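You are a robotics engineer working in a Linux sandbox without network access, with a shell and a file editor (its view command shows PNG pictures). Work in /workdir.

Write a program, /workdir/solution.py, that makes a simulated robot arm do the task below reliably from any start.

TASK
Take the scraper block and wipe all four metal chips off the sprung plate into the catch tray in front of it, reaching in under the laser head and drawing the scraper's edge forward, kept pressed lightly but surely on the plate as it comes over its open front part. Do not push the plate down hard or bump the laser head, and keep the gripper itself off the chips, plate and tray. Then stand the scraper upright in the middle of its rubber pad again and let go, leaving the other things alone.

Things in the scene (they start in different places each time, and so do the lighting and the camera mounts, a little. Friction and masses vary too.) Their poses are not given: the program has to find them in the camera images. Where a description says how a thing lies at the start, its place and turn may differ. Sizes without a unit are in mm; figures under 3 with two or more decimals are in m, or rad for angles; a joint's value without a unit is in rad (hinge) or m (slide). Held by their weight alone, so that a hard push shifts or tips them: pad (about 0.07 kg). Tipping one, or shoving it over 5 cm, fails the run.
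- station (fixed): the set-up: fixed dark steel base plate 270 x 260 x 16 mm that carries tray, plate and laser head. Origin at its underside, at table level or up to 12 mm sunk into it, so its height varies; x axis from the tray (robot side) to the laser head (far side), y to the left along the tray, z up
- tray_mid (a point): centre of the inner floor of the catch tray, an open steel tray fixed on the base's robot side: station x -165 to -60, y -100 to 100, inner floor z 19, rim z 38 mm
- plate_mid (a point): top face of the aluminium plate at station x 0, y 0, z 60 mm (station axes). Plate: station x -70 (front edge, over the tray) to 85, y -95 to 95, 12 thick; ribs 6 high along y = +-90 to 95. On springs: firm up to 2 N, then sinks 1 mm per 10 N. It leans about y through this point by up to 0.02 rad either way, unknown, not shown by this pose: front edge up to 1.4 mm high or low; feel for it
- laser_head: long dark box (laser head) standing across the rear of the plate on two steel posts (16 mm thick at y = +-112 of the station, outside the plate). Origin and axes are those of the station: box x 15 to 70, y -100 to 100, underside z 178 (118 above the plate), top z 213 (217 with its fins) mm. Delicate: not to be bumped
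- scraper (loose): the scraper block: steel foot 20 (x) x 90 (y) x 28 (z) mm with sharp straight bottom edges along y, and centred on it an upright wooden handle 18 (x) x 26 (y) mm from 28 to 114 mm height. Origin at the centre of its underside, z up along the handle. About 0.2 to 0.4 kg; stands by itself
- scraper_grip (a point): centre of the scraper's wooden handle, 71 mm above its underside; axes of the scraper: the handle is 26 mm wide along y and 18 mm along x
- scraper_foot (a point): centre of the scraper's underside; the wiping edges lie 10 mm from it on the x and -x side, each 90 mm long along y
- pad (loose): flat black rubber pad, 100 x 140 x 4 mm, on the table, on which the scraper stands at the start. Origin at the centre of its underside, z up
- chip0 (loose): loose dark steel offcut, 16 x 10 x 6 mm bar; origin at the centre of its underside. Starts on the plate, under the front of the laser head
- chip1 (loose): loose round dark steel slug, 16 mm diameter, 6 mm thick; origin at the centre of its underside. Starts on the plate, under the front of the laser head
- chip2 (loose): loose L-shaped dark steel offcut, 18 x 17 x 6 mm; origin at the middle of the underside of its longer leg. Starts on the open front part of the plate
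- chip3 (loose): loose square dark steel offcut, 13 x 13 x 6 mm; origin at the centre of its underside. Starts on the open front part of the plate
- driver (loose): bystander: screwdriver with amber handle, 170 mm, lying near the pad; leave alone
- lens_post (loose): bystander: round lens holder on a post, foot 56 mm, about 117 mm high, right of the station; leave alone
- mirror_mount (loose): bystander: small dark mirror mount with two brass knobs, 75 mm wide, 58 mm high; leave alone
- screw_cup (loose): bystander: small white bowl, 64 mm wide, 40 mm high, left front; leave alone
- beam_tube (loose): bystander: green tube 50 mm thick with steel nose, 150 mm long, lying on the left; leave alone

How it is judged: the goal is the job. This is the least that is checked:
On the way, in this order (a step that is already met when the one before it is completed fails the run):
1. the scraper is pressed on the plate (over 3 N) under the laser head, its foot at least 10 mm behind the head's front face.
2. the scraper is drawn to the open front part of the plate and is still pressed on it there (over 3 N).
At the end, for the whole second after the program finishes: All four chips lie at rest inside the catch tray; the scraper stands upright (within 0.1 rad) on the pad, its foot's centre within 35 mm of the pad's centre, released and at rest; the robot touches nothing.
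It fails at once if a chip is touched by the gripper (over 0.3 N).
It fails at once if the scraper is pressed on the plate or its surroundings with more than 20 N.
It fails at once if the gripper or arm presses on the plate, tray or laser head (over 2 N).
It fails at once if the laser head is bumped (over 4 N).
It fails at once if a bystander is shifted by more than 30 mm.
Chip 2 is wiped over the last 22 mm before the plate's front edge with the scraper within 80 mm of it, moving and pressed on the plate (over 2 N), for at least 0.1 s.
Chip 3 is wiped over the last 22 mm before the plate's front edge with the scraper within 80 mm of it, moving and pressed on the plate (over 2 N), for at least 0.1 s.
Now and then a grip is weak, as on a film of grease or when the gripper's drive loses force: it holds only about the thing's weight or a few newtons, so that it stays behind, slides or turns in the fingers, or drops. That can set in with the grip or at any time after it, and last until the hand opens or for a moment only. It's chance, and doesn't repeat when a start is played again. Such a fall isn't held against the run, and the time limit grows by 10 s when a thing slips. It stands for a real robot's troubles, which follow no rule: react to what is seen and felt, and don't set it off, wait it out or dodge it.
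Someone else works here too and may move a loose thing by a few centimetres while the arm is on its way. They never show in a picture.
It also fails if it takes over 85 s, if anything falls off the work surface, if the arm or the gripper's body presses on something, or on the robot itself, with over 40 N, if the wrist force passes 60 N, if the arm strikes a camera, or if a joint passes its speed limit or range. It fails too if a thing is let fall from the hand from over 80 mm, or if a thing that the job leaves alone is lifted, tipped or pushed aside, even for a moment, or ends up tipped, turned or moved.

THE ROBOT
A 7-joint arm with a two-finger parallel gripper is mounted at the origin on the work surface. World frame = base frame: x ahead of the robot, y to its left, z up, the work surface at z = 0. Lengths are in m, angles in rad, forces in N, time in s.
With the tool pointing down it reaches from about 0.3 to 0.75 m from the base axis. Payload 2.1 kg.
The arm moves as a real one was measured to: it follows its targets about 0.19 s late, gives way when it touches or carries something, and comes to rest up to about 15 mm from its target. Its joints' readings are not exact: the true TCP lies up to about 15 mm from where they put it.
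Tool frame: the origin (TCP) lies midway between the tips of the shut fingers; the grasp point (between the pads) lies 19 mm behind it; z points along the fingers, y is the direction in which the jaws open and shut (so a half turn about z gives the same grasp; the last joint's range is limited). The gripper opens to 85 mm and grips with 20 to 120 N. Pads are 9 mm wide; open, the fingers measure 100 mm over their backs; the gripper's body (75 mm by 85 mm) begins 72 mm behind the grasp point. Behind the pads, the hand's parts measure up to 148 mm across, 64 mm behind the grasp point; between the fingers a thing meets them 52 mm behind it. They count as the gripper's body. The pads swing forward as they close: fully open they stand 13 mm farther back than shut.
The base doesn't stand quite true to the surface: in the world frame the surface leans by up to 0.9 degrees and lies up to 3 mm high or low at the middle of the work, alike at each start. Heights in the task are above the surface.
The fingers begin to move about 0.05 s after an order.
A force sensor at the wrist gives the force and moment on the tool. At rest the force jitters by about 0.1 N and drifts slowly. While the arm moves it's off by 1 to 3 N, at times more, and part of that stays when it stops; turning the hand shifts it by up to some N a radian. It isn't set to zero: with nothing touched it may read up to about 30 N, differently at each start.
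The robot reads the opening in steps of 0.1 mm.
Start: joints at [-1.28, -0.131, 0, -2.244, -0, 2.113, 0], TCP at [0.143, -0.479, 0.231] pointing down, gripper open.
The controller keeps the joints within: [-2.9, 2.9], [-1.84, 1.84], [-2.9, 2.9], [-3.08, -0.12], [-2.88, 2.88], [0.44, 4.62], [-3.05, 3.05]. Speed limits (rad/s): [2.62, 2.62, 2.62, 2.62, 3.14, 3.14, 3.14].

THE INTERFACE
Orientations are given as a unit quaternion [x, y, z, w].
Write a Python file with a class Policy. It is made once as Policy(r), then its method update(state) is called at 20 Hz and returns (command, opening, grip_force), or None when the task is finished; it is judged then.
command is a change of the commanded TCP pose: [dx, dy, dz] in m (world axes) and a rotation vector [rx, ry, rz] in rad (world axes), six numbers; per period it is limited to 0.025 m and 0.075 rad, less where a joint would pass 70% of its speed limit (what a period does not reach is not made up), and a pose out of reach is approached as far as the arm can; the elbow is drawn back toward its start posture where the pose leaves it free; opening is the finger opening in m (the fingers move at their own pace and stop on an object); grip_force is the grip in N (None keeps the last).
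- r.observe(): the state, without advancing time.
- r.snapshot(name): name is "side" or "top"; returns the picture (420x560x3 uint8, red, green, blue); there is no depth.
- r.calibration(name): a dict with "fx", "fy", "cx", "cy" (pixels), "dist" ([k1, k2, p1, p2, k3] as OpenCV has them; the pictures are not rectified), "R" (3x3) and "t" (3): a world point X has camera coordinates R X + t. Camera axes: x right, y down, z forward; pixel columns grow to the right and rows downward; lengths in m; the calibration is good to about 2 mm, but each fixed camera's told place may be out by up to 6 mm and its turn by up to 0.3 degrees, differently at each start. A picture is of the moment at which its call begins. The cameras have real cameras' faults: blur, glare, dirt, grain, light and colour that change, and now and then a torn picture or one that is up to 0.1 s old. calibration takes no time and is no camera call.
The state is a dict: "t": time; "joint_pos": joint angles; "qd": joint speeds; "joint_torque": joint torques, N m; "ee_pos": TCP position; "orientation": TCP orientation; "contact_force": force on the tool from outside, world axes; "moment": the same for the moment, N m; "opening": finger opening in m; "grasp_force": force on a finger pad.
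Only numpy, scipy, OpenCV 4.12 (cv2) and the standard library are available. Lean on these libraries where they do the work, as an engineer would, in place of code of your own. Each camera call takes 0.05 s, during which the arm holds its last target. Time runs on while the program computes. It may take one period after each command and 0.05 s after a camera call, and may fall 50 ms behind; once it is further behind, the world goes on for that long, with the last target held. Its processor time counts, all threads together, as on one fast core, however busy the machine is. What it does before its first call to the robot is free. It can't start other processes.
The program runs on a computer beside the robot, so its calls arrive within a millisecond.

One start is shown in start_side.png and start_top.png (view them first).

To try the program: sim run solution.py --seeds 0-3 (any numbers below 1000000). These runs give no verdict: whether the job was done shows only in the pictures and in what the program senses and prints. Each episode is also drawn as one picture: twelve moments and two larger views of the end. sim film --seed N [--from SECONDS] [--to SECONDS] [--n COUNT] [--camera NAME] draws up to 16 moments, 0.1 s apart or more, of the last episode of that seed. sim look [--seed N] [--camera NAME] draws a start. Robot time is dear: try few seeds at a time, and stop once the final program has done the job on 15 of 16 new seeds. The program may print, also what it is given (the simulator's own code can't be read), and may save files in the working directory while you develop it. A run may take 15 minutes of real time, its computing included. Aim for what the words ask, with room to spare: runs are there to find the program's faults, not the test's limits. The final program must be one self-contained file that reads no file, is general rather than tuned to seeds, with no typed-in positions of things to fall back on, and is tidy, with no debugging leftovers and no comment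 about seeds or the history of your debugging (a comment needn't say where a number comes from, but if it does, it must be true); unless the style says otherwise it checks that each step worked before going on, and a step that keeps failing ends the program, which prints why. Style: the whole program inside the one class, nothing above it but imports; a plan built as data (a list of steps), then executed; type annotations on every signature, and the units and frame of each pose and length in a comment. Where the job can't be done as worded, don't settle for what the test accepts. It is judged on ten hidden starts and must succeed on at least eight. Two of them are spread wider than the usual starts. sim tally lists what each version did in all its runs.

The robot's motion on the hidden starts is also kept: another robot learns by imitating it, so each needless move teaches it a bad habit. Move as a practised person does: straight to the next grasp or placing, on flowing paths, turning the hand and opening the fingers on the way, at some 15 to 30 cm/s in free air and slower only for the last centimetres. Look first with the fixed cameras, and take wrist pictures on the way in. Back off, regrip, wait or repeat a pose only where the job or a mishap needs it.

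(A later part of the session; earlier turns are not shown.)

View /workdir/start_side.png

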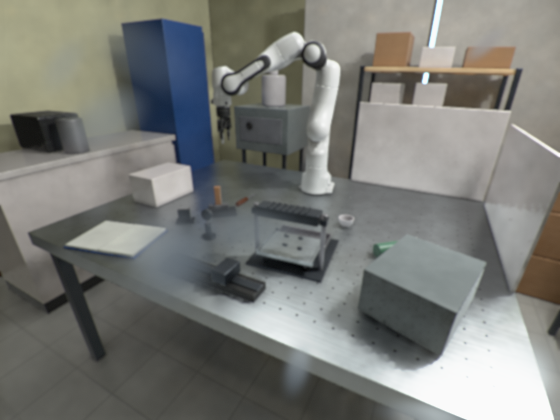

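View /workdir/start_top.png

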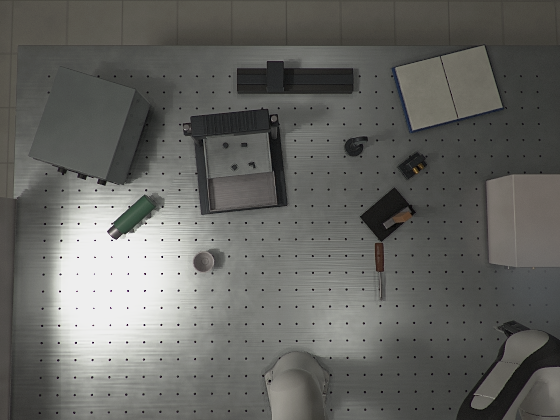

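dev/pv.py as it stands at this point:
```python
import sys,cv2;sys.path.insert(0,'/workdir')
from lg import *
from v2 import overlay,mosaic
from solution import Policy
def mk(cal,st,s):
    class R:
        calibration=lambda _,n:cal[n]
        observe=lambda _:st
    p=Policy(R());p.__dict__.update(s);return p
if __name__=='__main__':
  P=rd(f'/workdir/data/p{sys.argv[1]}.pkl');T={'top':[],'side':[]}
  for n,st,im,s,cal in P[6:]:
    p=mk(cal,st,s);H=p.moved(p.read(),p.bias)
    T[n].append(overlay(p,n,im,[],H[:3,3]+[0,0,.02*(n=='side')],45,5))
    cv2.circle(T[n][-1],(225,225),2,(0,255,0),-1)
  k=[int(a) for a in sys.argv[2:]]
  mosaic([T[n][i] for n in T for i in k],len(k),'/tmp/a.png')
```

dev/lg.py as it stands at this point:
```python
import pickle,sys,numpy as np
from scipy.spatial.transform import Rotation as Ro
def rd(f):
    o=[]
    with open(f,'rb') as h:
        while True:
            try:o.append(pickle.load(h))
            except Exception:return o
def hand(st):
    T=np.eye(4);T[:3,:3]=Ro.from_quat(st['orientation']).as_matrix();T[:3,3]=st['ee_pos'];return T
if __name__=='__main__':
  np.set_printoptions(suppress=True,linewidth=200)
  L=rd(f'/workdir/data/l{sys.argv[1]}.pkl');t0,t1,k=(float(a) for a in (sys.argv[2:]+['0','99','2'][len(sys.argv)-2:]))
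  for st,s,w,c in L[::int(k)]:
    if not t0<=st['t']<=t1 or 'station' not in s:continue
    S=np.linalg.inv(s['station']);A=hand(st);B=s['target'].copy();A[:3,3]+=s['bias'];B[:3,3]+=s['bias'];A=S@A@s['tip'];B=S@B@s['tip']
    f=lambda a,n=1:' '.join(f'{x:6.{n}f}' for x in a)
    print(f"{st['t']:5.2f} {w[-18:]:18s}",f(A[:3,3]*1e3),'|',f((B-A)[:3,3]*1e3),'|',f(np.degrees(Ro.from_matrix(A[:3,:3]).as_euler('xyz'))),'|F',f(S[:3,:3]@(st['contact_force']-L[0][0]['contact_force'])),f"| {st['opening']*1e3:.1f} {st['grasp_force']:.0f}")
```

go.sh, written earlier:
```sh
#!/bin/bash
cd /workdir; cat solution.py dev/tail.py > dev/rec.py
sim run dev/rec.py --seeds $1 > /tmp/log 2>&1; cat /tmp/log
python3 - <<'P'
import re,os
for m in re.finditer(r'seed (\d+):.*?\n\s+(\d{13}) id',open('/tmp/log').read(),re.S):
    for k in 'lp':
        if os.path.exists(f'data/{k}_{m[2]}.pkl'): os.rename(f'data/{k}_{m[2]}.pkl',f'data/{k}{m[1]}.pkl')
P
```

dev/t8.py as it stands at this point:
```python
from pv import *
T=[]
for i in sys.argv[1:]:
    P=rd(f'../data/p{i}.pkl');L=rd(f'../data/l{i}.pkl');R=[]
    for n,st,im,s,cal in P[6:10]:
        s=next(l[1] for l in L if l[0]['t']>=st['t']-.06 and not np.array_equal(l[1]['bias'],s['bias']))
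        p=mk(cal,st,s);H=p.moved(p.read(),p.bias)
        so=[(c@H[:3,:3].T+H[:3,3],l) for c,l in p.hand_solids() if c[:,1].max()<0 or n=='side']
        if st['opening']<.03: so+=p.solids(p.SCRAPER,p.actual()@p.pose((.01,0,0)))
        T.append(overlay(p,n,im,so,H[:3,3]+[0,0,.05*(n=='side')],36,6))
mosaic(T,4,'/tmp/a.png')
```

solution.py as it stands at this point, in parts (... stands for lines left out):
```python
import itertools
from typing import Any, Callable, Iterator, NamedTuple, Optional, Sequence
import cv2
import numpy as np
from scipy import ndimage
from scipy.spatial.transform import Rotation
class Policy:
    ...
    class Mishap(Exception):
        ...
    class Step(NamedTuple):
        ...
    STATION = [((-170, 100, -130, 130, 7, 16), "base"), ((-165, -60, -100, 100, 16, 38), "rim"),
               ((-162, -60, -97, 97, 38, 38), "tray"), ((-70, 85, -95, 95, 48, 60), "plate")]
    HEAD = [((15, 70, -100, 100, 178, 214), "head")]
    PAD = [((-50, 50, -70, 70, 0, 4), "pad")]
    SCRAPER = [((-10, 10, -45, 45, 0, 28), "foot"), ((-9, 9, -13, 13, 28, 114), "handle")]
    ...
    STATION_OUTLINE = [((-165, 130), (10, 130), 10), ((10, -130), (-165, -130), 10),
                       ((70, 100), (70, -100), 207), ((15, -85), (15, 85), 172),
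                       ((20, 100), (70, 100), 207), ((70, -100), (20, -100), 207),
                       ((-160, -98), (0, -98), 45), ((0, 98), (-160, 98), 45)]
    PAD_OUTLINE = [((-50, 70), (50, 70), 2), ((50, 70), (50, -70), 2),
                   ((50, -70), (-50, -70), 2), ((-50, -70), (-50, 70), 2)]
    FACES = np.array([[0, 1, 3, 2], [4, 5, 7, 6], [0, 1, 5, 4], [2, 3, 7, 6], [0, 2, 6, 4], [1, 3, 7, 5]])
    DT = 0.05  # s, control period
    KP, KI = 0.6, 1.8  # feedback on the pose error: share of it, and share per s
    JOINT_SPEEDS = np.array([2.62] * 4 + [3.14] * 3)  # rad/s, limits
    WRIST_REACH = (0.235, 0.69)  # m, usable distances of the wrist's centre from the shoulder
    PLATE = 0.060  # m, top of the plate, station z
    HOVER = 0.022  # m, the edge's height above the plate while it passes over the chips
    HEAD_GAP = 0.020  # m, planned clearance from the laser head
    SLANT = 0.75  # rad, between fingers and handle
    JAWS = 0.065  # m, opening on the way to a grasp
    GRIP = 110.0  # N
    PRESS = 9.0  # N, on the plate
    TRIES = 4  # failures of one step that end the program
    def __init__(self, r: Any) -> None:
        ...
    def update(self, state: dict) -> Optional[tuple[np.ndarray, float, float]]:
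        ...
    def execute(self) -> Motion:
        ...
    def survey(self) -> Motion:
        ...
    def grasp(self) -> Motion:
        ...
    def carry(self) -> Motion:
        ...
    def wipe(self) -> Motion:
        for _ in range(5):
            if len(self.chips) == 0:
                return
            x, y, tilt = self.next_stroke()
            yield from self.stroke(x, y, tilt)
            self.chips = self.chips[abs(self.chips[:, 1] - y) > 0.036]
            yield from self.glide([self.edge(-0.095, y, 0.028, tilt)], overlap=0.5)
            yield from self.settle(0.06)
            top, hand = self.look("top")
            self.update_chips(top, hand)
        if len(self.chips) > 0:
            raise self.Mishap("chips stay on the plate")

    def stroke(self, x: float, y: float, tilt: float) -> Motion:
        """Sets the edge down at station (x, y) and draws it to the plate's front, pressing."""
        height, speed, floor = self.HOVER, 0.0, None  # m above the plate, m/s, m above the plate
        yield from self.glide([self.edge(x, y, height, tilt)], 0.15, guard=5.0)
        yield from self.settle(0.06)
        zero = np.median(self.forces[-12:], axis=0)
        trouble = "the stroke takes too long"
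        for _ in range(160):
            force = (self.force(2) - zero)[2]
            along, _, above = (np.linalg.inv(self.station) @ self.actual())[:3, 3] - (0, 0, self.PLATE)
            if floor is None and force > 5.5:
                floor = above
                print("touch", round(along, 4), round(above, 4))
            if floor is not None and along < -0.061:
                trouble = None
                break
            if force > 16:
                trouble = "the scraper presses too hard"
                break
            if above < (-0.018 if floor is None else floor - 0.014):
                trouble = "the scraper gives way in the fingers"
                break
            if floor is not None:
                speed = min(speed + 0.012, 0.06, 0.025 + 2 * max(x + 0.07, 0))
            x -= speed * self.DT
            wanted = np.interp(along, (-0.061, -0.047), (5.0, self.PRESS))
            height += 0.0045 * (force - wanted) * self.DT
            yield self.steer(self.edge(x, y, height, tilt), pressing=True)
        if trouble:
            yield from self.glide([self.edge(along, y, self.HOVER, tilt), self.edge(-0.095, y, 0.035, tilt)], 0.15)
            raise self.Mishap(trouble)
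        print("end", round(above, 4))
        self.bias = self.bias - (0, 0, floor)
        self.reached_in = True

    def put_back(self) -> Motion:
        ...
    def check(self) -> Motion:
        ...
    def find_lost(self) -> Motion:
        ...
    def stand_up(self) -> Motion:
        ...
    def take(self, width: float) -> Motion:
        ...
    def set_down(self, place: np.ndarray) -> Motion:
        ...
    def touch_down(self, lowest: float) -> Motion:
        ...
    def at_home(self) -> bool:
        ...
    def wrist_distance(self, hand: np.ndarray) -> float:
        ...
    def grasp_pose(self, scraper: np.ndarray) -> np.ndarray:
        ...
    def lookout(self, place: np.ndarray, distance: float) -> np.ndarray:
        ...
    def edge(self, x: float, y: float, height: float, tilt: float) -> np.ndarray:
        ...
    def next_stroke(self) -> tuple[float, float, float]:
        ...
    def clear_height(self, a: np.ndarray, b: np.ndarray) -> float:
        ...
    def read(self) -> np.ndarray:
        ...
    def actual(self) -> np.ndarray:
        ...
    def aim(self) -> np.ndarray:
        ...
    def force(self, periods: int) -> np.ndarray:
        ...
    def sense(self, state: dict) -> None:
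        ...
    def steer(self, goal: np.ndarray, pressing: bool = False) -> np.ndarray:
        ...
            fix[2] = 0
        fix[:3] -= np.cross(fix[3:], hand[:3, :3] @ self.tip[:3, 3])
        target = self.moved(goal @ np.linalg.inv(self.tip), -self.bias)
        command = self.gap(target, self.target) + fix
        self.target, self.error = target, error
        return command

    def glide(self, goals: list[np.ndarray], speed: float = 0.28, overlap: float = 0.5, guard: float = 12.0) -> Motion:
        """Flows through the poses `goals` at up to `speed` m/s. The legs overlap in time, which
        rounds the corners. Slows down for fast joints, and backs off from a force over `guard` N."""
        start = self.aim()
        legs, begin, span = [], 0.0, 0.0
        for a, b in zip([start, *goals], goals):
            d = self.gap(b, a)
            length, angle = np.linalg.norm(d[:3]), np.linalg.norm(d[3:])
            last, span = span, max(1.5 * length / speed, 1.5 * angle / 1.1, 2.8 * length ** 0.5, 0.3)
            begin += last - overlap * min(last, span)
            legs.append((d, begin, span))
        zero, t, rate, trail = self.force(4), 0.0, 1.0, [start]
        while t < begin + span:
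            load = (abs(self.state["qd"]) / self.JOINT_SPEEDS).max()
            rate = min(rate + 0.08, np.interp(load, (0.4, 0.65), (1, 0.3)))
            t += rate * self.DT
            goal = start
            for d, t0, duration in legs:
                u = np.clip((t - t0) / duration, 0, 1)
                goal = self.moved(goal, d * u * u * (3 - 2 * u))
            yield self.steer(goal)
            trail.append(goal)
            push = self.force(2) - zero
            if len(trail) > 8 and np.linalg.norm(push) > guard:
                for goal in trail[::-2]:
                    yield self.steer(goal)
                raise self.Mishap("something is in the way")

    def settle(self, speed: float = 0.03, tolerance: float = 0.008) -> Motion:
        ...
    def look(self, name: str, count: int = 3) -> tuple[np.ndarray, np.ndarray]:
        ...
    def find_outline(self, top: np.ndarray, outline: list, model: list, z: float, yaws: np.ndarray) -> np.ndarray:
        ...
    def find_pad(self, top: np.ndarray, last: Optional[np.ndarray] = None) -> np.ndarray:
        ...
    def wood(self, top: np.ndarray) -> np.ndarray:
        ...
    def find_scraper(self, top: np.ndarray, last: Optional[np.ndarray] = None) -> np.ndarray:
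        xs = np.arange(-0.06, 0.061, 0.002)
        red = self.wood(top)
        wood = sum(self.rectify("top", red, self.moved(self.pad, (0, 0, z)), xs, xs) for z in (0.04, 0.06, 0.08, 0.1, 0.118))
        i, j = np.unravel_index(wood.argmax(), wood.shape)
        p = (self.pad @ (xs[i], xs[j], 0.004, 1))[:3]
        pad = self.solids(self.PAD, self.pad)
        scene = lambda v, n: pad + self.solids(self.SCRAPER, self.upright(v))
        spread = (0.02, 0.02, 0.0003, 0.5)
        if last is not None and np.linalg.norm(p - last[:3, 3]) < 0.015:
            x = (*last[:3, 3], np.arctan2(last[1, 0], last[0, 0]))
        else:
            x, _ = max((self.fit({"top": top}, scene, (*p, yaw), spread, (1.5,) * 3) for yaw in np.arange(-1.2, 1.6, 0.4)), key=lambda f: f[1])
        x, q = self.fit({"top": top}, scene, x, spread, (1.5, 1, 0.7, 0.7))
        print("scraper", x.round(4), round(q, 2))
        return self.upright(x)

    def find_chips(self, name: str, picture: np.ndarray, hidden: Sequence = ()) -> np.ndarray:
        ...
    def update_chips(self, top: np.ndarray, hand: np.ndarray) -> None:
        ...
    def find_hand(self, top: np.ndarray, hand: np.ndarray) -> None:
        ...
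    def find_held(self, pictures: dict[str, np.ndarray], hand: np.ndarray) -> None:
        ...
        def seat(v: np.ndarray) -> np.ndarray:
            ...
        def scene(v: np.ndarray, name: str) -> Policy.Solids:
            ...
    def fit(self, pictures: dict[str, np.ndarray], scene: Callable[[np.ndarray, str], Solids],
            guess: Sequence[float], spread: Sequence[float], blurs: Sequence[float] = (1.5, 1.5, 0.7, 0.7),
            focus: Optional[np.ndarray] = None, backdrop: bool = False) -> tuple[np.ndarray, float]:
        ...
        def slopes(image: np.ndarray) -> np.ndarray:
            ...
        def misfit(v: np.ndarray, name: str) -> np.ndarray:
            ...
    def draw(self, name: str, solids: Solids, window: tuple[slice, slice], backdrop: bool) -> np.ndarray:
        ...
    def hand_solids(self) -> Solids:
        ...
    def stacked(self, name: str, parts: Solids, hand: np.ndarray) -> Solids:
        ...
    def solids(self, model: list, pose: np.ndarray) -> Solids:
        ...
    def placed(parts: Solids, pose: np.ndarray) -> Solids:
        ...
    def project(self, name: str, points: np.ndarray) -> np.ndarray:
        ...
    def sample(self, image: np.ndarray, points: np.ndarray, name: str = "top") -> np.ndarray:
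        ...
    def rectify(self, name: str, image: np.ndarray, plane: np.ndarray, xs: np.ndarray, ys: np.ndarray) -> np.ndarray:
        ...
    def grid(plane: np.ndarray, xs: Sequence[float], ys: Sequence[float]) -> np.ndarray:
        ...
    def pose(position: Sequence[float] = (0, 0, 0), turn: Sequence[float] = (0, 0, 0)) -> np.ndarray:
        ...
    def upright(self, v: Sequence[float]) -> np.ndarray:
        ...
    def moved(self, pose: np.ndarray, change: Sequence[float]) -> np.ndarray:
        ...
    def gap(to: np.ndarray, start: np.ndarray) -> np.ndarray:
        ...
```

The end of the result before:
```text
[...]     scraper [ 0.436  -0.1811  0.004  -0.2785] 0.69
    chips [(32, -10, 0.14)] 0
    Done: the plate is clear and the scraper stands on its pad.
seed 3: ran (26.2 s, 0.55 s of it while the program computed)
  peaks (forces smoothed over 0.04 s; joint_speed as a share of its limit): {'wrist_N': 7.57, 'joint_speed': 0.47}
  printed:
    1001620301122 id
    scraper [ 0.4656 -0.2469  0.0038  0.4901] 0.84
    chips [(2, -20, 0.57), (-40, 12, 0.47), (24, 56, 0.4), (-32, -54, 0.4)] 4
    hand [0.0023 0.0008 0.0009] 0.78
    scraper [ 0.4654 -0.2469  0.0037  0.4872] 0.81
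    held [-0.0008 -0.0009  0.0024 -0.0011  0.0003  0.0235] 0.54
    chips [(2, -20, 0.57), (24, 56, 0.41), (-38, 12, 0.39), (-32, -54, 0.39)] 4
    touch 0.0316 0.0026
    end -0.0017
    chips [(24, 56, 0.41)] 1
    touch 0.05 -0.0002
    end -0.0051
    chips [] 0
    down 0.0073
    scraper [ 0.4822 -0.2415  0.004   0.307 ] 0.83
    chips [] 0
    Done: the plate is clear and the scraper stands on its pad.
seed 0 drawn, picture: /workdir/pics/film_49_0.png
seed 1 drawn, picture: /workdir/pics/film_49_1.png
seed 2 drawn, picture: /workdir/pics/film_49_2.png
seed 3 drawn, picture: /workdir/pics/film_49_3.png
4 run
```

```bash
cd /workdir/dev; python3 pl.py 2 0 99; cat > t8.py <<'E'
from pv import *
T=[]
for i in sys.argv[1:]:
    P=rd(f'../data/p{i}.pkl');L=rd(f'../data/l{i}.pkl');R=[]
    for k in (7,10,13,16):
        n,st,im,s,cal=P[k]
        s=next(l[1] for l in L if l[0]['t']>=st['t']-.01 and l[2]) if 0 else [l[1] for l in L if l[0]['t']<st['t']][-1]
        p=mk(cal,st,s);H=p.moved(p.read(),p.bias)
        so=[(c@H[:3,:3].T+H[:3,3],l) for c,l in p.hand_solids() if l=='finger']
        if st['opening']<.03: so+=p.solids(p.SCRAPER,p.actual()@p.pose((.01,0,0)))
        T.append(overlay(p,n,im,so,H[:3,3]+[0,0,.02*(n=='side')],42,5))
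mosaic(T,4,'/tmp/a.png')
E
python3 t8.py 0 1 2 3
```

View /tmp/a.png

View /tmp/b.png

View /workdir/pics/film_49_2.png

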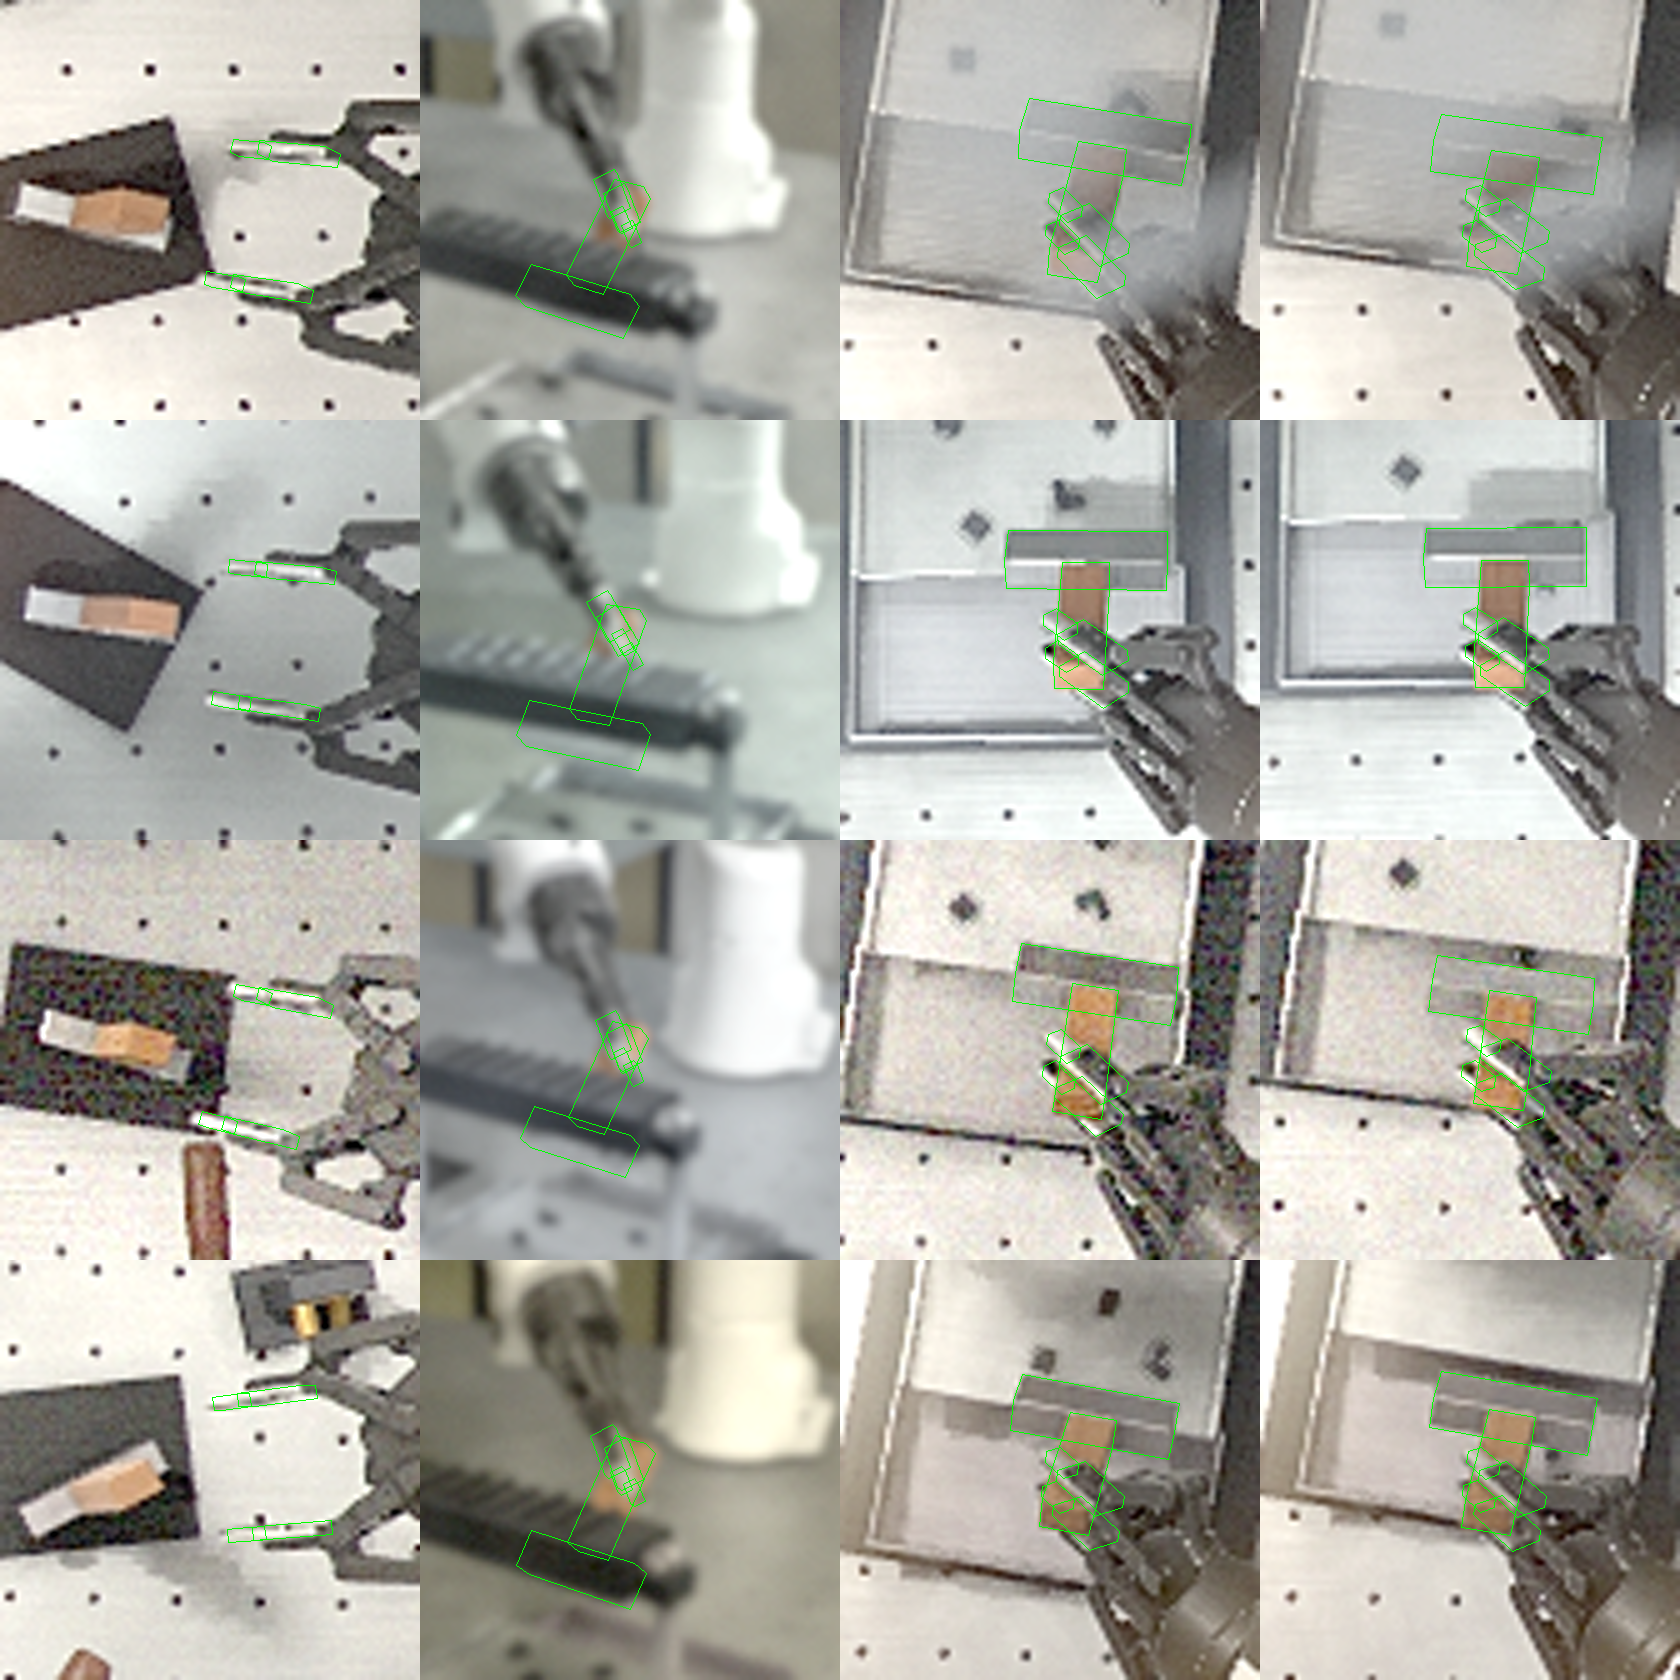

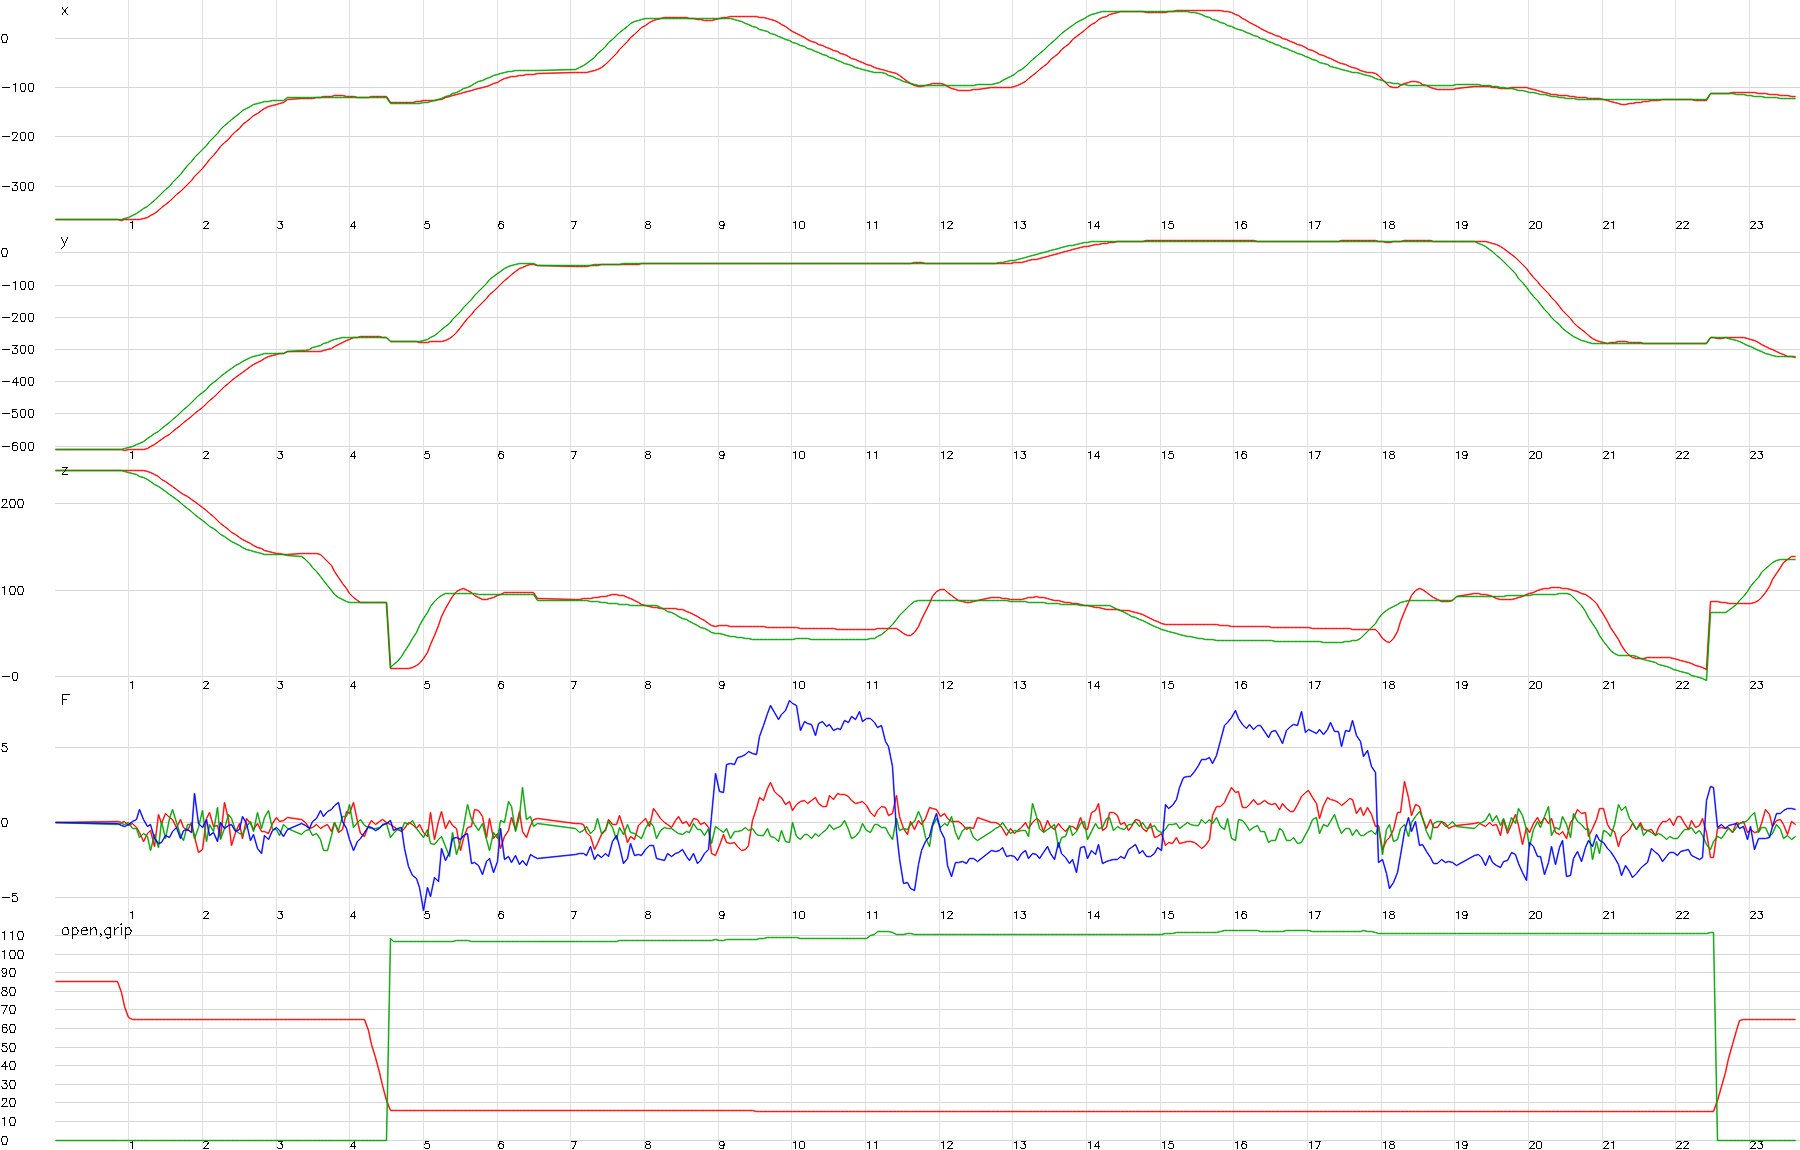

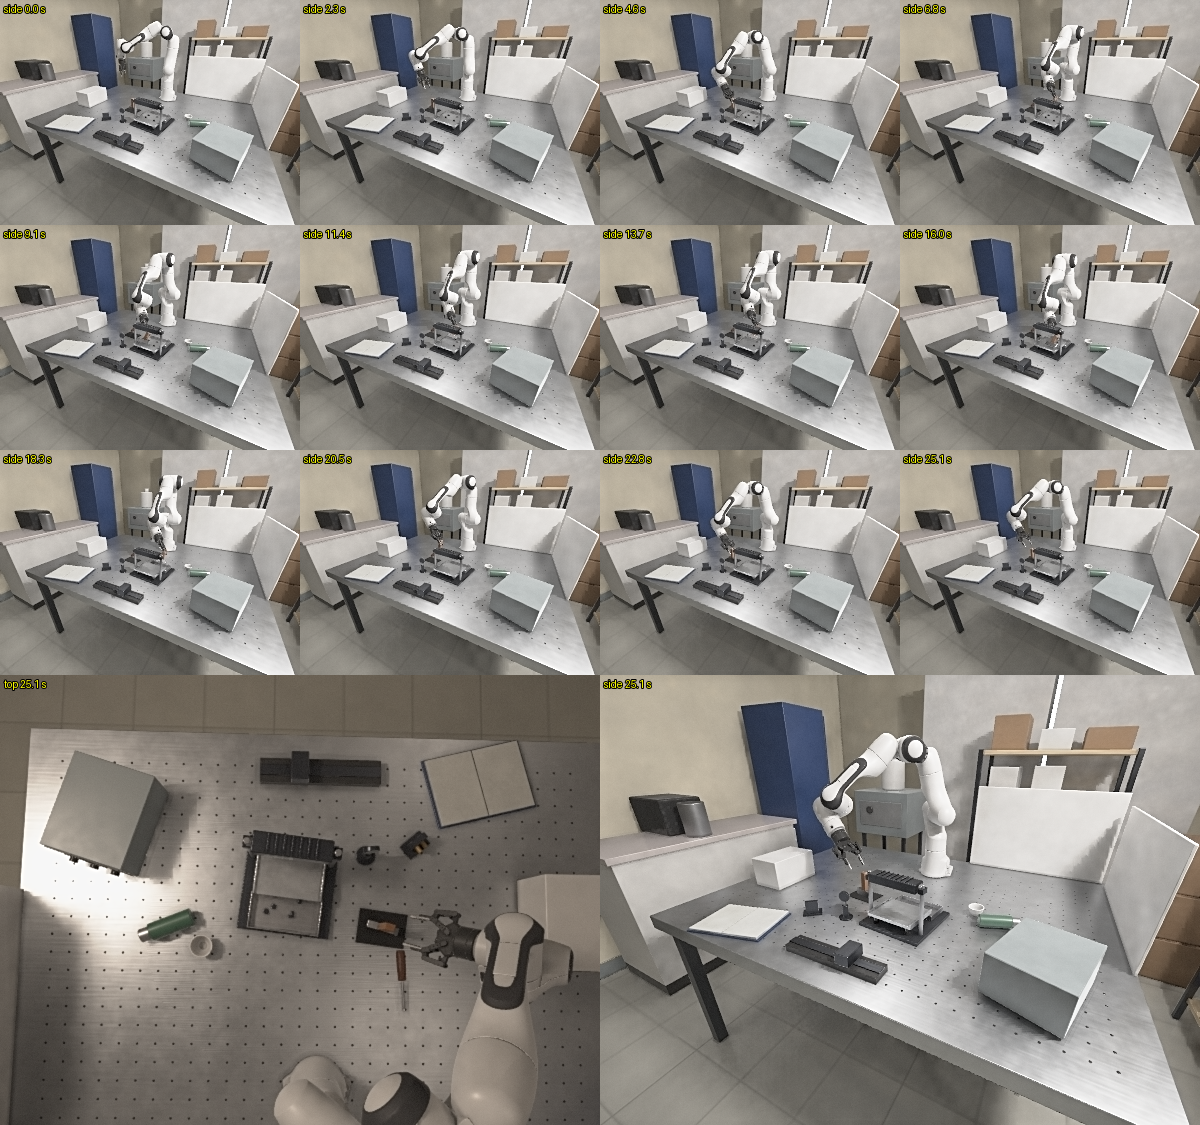

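```bash
cd /workdir; python3 - <<'E'
s=open('solution.py').read()
s=s.replace('''            yield from self.glide([self.edge(-0.095, y, 0.028, tilt)], overlap=0.5)
            yield from self.settle(0.06)
''','''            yield from self.glide([self.edge(-0.082, y, 0.026, tilt)], pressing=True)
''')
s=s.replace("overlap: float = 0.5, guard: float = 12.0)","guard: float = 12.0, pressing: bool = False)").replace("overlap * min","0.5 * min").replace('''            yield self.steer(goal)
            trail''','''            yield self.steer(goal, pressing)
            trail''')
s=s.replace("if len(trail) > 8 and np.linalg.norm(push) > guard:","if not pressing and len(trail) > 8 and np.linalg.norm(push) > guard:")
s=s.replace("self.edge(-0.095, y, 0.035, tilt)], 0.15)","self.edge(-0.095, y, 0.035, tilt)], 0.15, pressing=True)")
s=s.replace("x, spread, (1.5, 1, 0.7, 0.7))","x, spread, (1.5, 1.5, 1, 1, 0.7, 0.7))")
open('solution.py','w').write(s)
E
cat > dev/gs.py <<'E'
from lg import *
for i in sys.argv[1:]:
    L=rd(f'/workdir/data/l{i}.pkl');o=[];prev=None
    for st,s,w,c in L:
        k=None if s['opening']>0 or w.startswith('grasp') else int(st['grasp_force']//25)*25 if st['grasp_force']<90 else 100
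        if k!=prev and k is not None and (k<100 or o): o.append(f"{st['t']:.1f}:{st['grasp_force']:.0f}({w.split('/')[0]})")
        prev=k
    print(i,'grip',*o)
E
dev/go.sh 4-11 | grep -v -e ' id$' -e drawn -e chips -e printed; python3 dev/gs.py 4 5 6 7 8 9 10 11
```

```text
seed 4: ran (25.68 s, 0.83 s of it while the program computed)
  peaks (forces smoothed over 0.04 s; joint_speed as a share of its limit): {'wrist_N': 6.87, 'joint_speed': 0.54}
    scraper [ 0.5246 -0.1671  0.0033  0.5082] 0.76
    hand [-0.0048  0.0064 -0.0012] 0.79
    scraper [ 0.5249 -0.1664  0.0033  0.5324] 0.7
    held [-0.0019  0.0023 -0.0046 -0.0009 -0.0028  0.0439] 0.66
    touch 0.0497 0.0043
    end 0.0002
    touch 0.0499 -0.0
    end -0.004
    down 0.0079
    scraper [ 0.5236 -0.1627  0.004   0.3134] 0.75
    Done: the plate is clear and the scraper stands on its pad.
seed 5: ran (23.42 s, 0.78 s of it while the program computed)
  peaks (forces smoothed over 0.04 s; joint_speed as a share of its limit): {'wrist_N': 6.61, 'joint_speed': 0.5}
    scraper [ 0.5347 -0.1591  0.0039  0.2528] 0.81
    hand [-0.0014  0.0051 -0.003 ] 0.73
    scraper [ 0.5345 -0.1587  0.0039  0.2495] 0.77
    held [ 0.      0.0049 -0.0068  0.0071  0.0029  0.0216] 0.54
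    touch 0.0439 0.002
    end -0.0026
    touch 0.0069 -0.0007
    end -0.004
    down 0.0034
    scraper [ 0.5382 -0.1592  0.0041  0.2551] 0.79
    Done: the plate is clear and the scraper stands on its pad.
seed 6: ran (23.87 s, 0.82 s of it while the program computed)
  peaks (forces smoothed over 0.04 s; joint_speed as a share of its limit): {'wrist_N': 7.85, 'joint_speed': 0.38}
    scraper [ 0.4212 -0.3249  0.0037  0.1967] 0.84
    hand [ 0.0021  0.0011 -0.0022] 0.74
    scraper [ 0.4212 -0.3251  0.0037  0.1923] 0.85
    held [-0.0033  0.0006  0.005   0.0035  0.0044  0.0261] 0.59
    touch 0.0305 0.0047
    end 0.0005
    touch 0.0354 0.0
    end -0.0042
    down 0.0017
    scraper [ 0.4157 -0.3104  0.0041  0.197 ] 0.85
    Done: the plate is clear and the scraper stands on its pad.
seed 7: ran (25.69 s, 0.84 s of it while the program computed)
  peaks (forces smoothed over 0.04 s; joint_speed as a share of its limit): {'wrist_N': 6.7, 'joint_speed': 0.46}
    scraper [ 0.408  -0.3117  0.004   0.2111] 0.75
    hand [ 0.0021  0.0018 -0.0034] 0.77
    scraper [ 0.4079 -0.3115  0.0041  0.212 ] 0.75
    held [-0.      0.0027 -0.0014  0.0038 -0.0012  0.0077] 0.54
    touch 0.0337 0.0083
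    end 0.0057
    touch 0.0512 -0.0014
    end -0.0042
    down 0.0064
    scraper [ 0.4042 -0.3068  0.0041  0.2134] 0.74
    Done: the plate is clear and the scraper stands on its pad.
seed 8: ran (23.32 s, 0.78 s of it while the program computed)
  peaks (forces smoothed over 0.04 s; joint_speed as a share of its limit): {'wrist_N': 8.14, 'joint_speed': 0.24}
    scraper [ 0.4202 -0.2548  0.004  -0.3783] 0.68
    hand [0.0016 0.0021 0.    ] 0.79
    scraper [ 0.4222 -0.249   0.0039 -0.3661] 0.66
    held [-0.0005  0.0013  0.0039  0.0014  0.0012 -0.0069] 0.68
    touch 0.0296 0.0028
    end 0.0007
    touch 0.029 0.0002
    end -0.002
    down 0.0027
    scraper [ 0.4268 -0.241   0.0041 -0.3588] 0.65
    Done: the plate is clear and the scraper stands on its pad.
seed 9: ran (40.08 s, 1.48 s of it while the program computed)
  peaks (forces smoothed over 0.04 s; joint_speed as a share of its limit): {'wrist_N': 15.24, 'joint_speed': 0.29}
    scraper [ 0.4288 -0.1647  0.0037  0.0851] 0.77
    hand [ 0.0071  0.0074 -0.001 ] 0.81
    scraper [ 0.4293 -0.163   0.0037  0.114 ] 0.7
    held [0.0053 0.0058 0.0016 0.0003 0.0024 0.0088] 0.44
    touch 0.034 0.0041
    end 0.0031
    touch 0.0413 -0.0005
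    end -0.0017
    down -0.0037
    scraper [ 0.4704 -0.1413  0.004  -0.0205] 0.5
    22.3 s, check the result: the scraper does not stand in the middle of its pad
    hand [ 0.007   0.0072 -0.0018] 0.77
    scraper [ 0.4708 -0.1407  0.0041 -0.0201] 0.5
    25.9 s, grasp: the jaws did not close on the handle
    scraper [ 0.4145 -0.2248  0.0038  0.0386] 0.66
    hand [ 0.0079  0.0072 -0.0016] 0.79
    scraper [ 0.4154 -0.2248  0.0038  0.0372] 0.67
    30.5 s, grasp: the jaws did not close on the handle
    scraper [ 0.3786 -0.1433  0.0039  0.0368] 0.75
    hand [ 0.0075  0.0072 -0.0012] 0.75
    scraper [ 0.38   -0.1433  0.0039  0.0594] 0.59
    34.3 s, grasp: something is in the way
    hand [ 0.0075  0.0072 -0.0017] 0.76
    scraper [ 0.389  -0.2219  0.0039 -1.3328] 0.35
    38.8 s, grasp: the jaws did not close on the handle
    Giving up: 'grasp' keeps failing.
seed 10: ran (24.27 s, 0.67 s of it while the program computed)
  peaks (forces smoothed over 0.04 s; joint_speed as a share of its limit): {'wrist_N': 7.24, 'joint_speed': 0.31}
    scraper [ 0.555  -0.2992  0.0035 -0.2045] 0.77
    hand [ 0.0004  0.0044 -0.0023] 0.78
    scraper [ 0.555  -0.2991  0.0034 -0.2064] 0.76
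    held [ 0.0003  0.0031 -0.0018  0.002   0.0023  0.0245] 0.54
    touch 0.0479 0.0038
    end -0.0003
    touch -0.0247 -0.0013
    end -0.0031
    down 0.0038
    scraper [ 0.5573 -0.2906  0.0039 -0.1831] 0.76
    Done: the plate is clear and the scraper stands on its pad.
seed 11: ran (23.02 s, 0.67 s of it while the program computed)
  peaks (forces smoothed over 0.04 s; joint_speed as a share of its limit): {'wrist_N': 8.75, 'joint_speed': 0.41}
    scraper [ 0.4176 -0.3714  0.0042 -0.0919] 0.83
    hand [-0.0018  0.0036 -0.0008] 0.72
    scraper [ 0.4174 -0.3713  0.0043 -0.0953] 0.85
    held [-0.0043  0.0039  0.0041  0.0043  0.0038  0.0049] 0.75
    touch 0.0325 -0.0013
    end -0.0045
    touch 0.0489 -0.0006
    end -0.0043
    down 0.0033
    scraper [ 0.427  -0.3567  0.0041 -0.0795] 0.85
    Done: the plate is clear and the scraper stands on its pad.
8 run
4 grip
5 grip
6 grip
7 grip
8 grip
9 grip 38.8:0()
10 grip
11 grip
```

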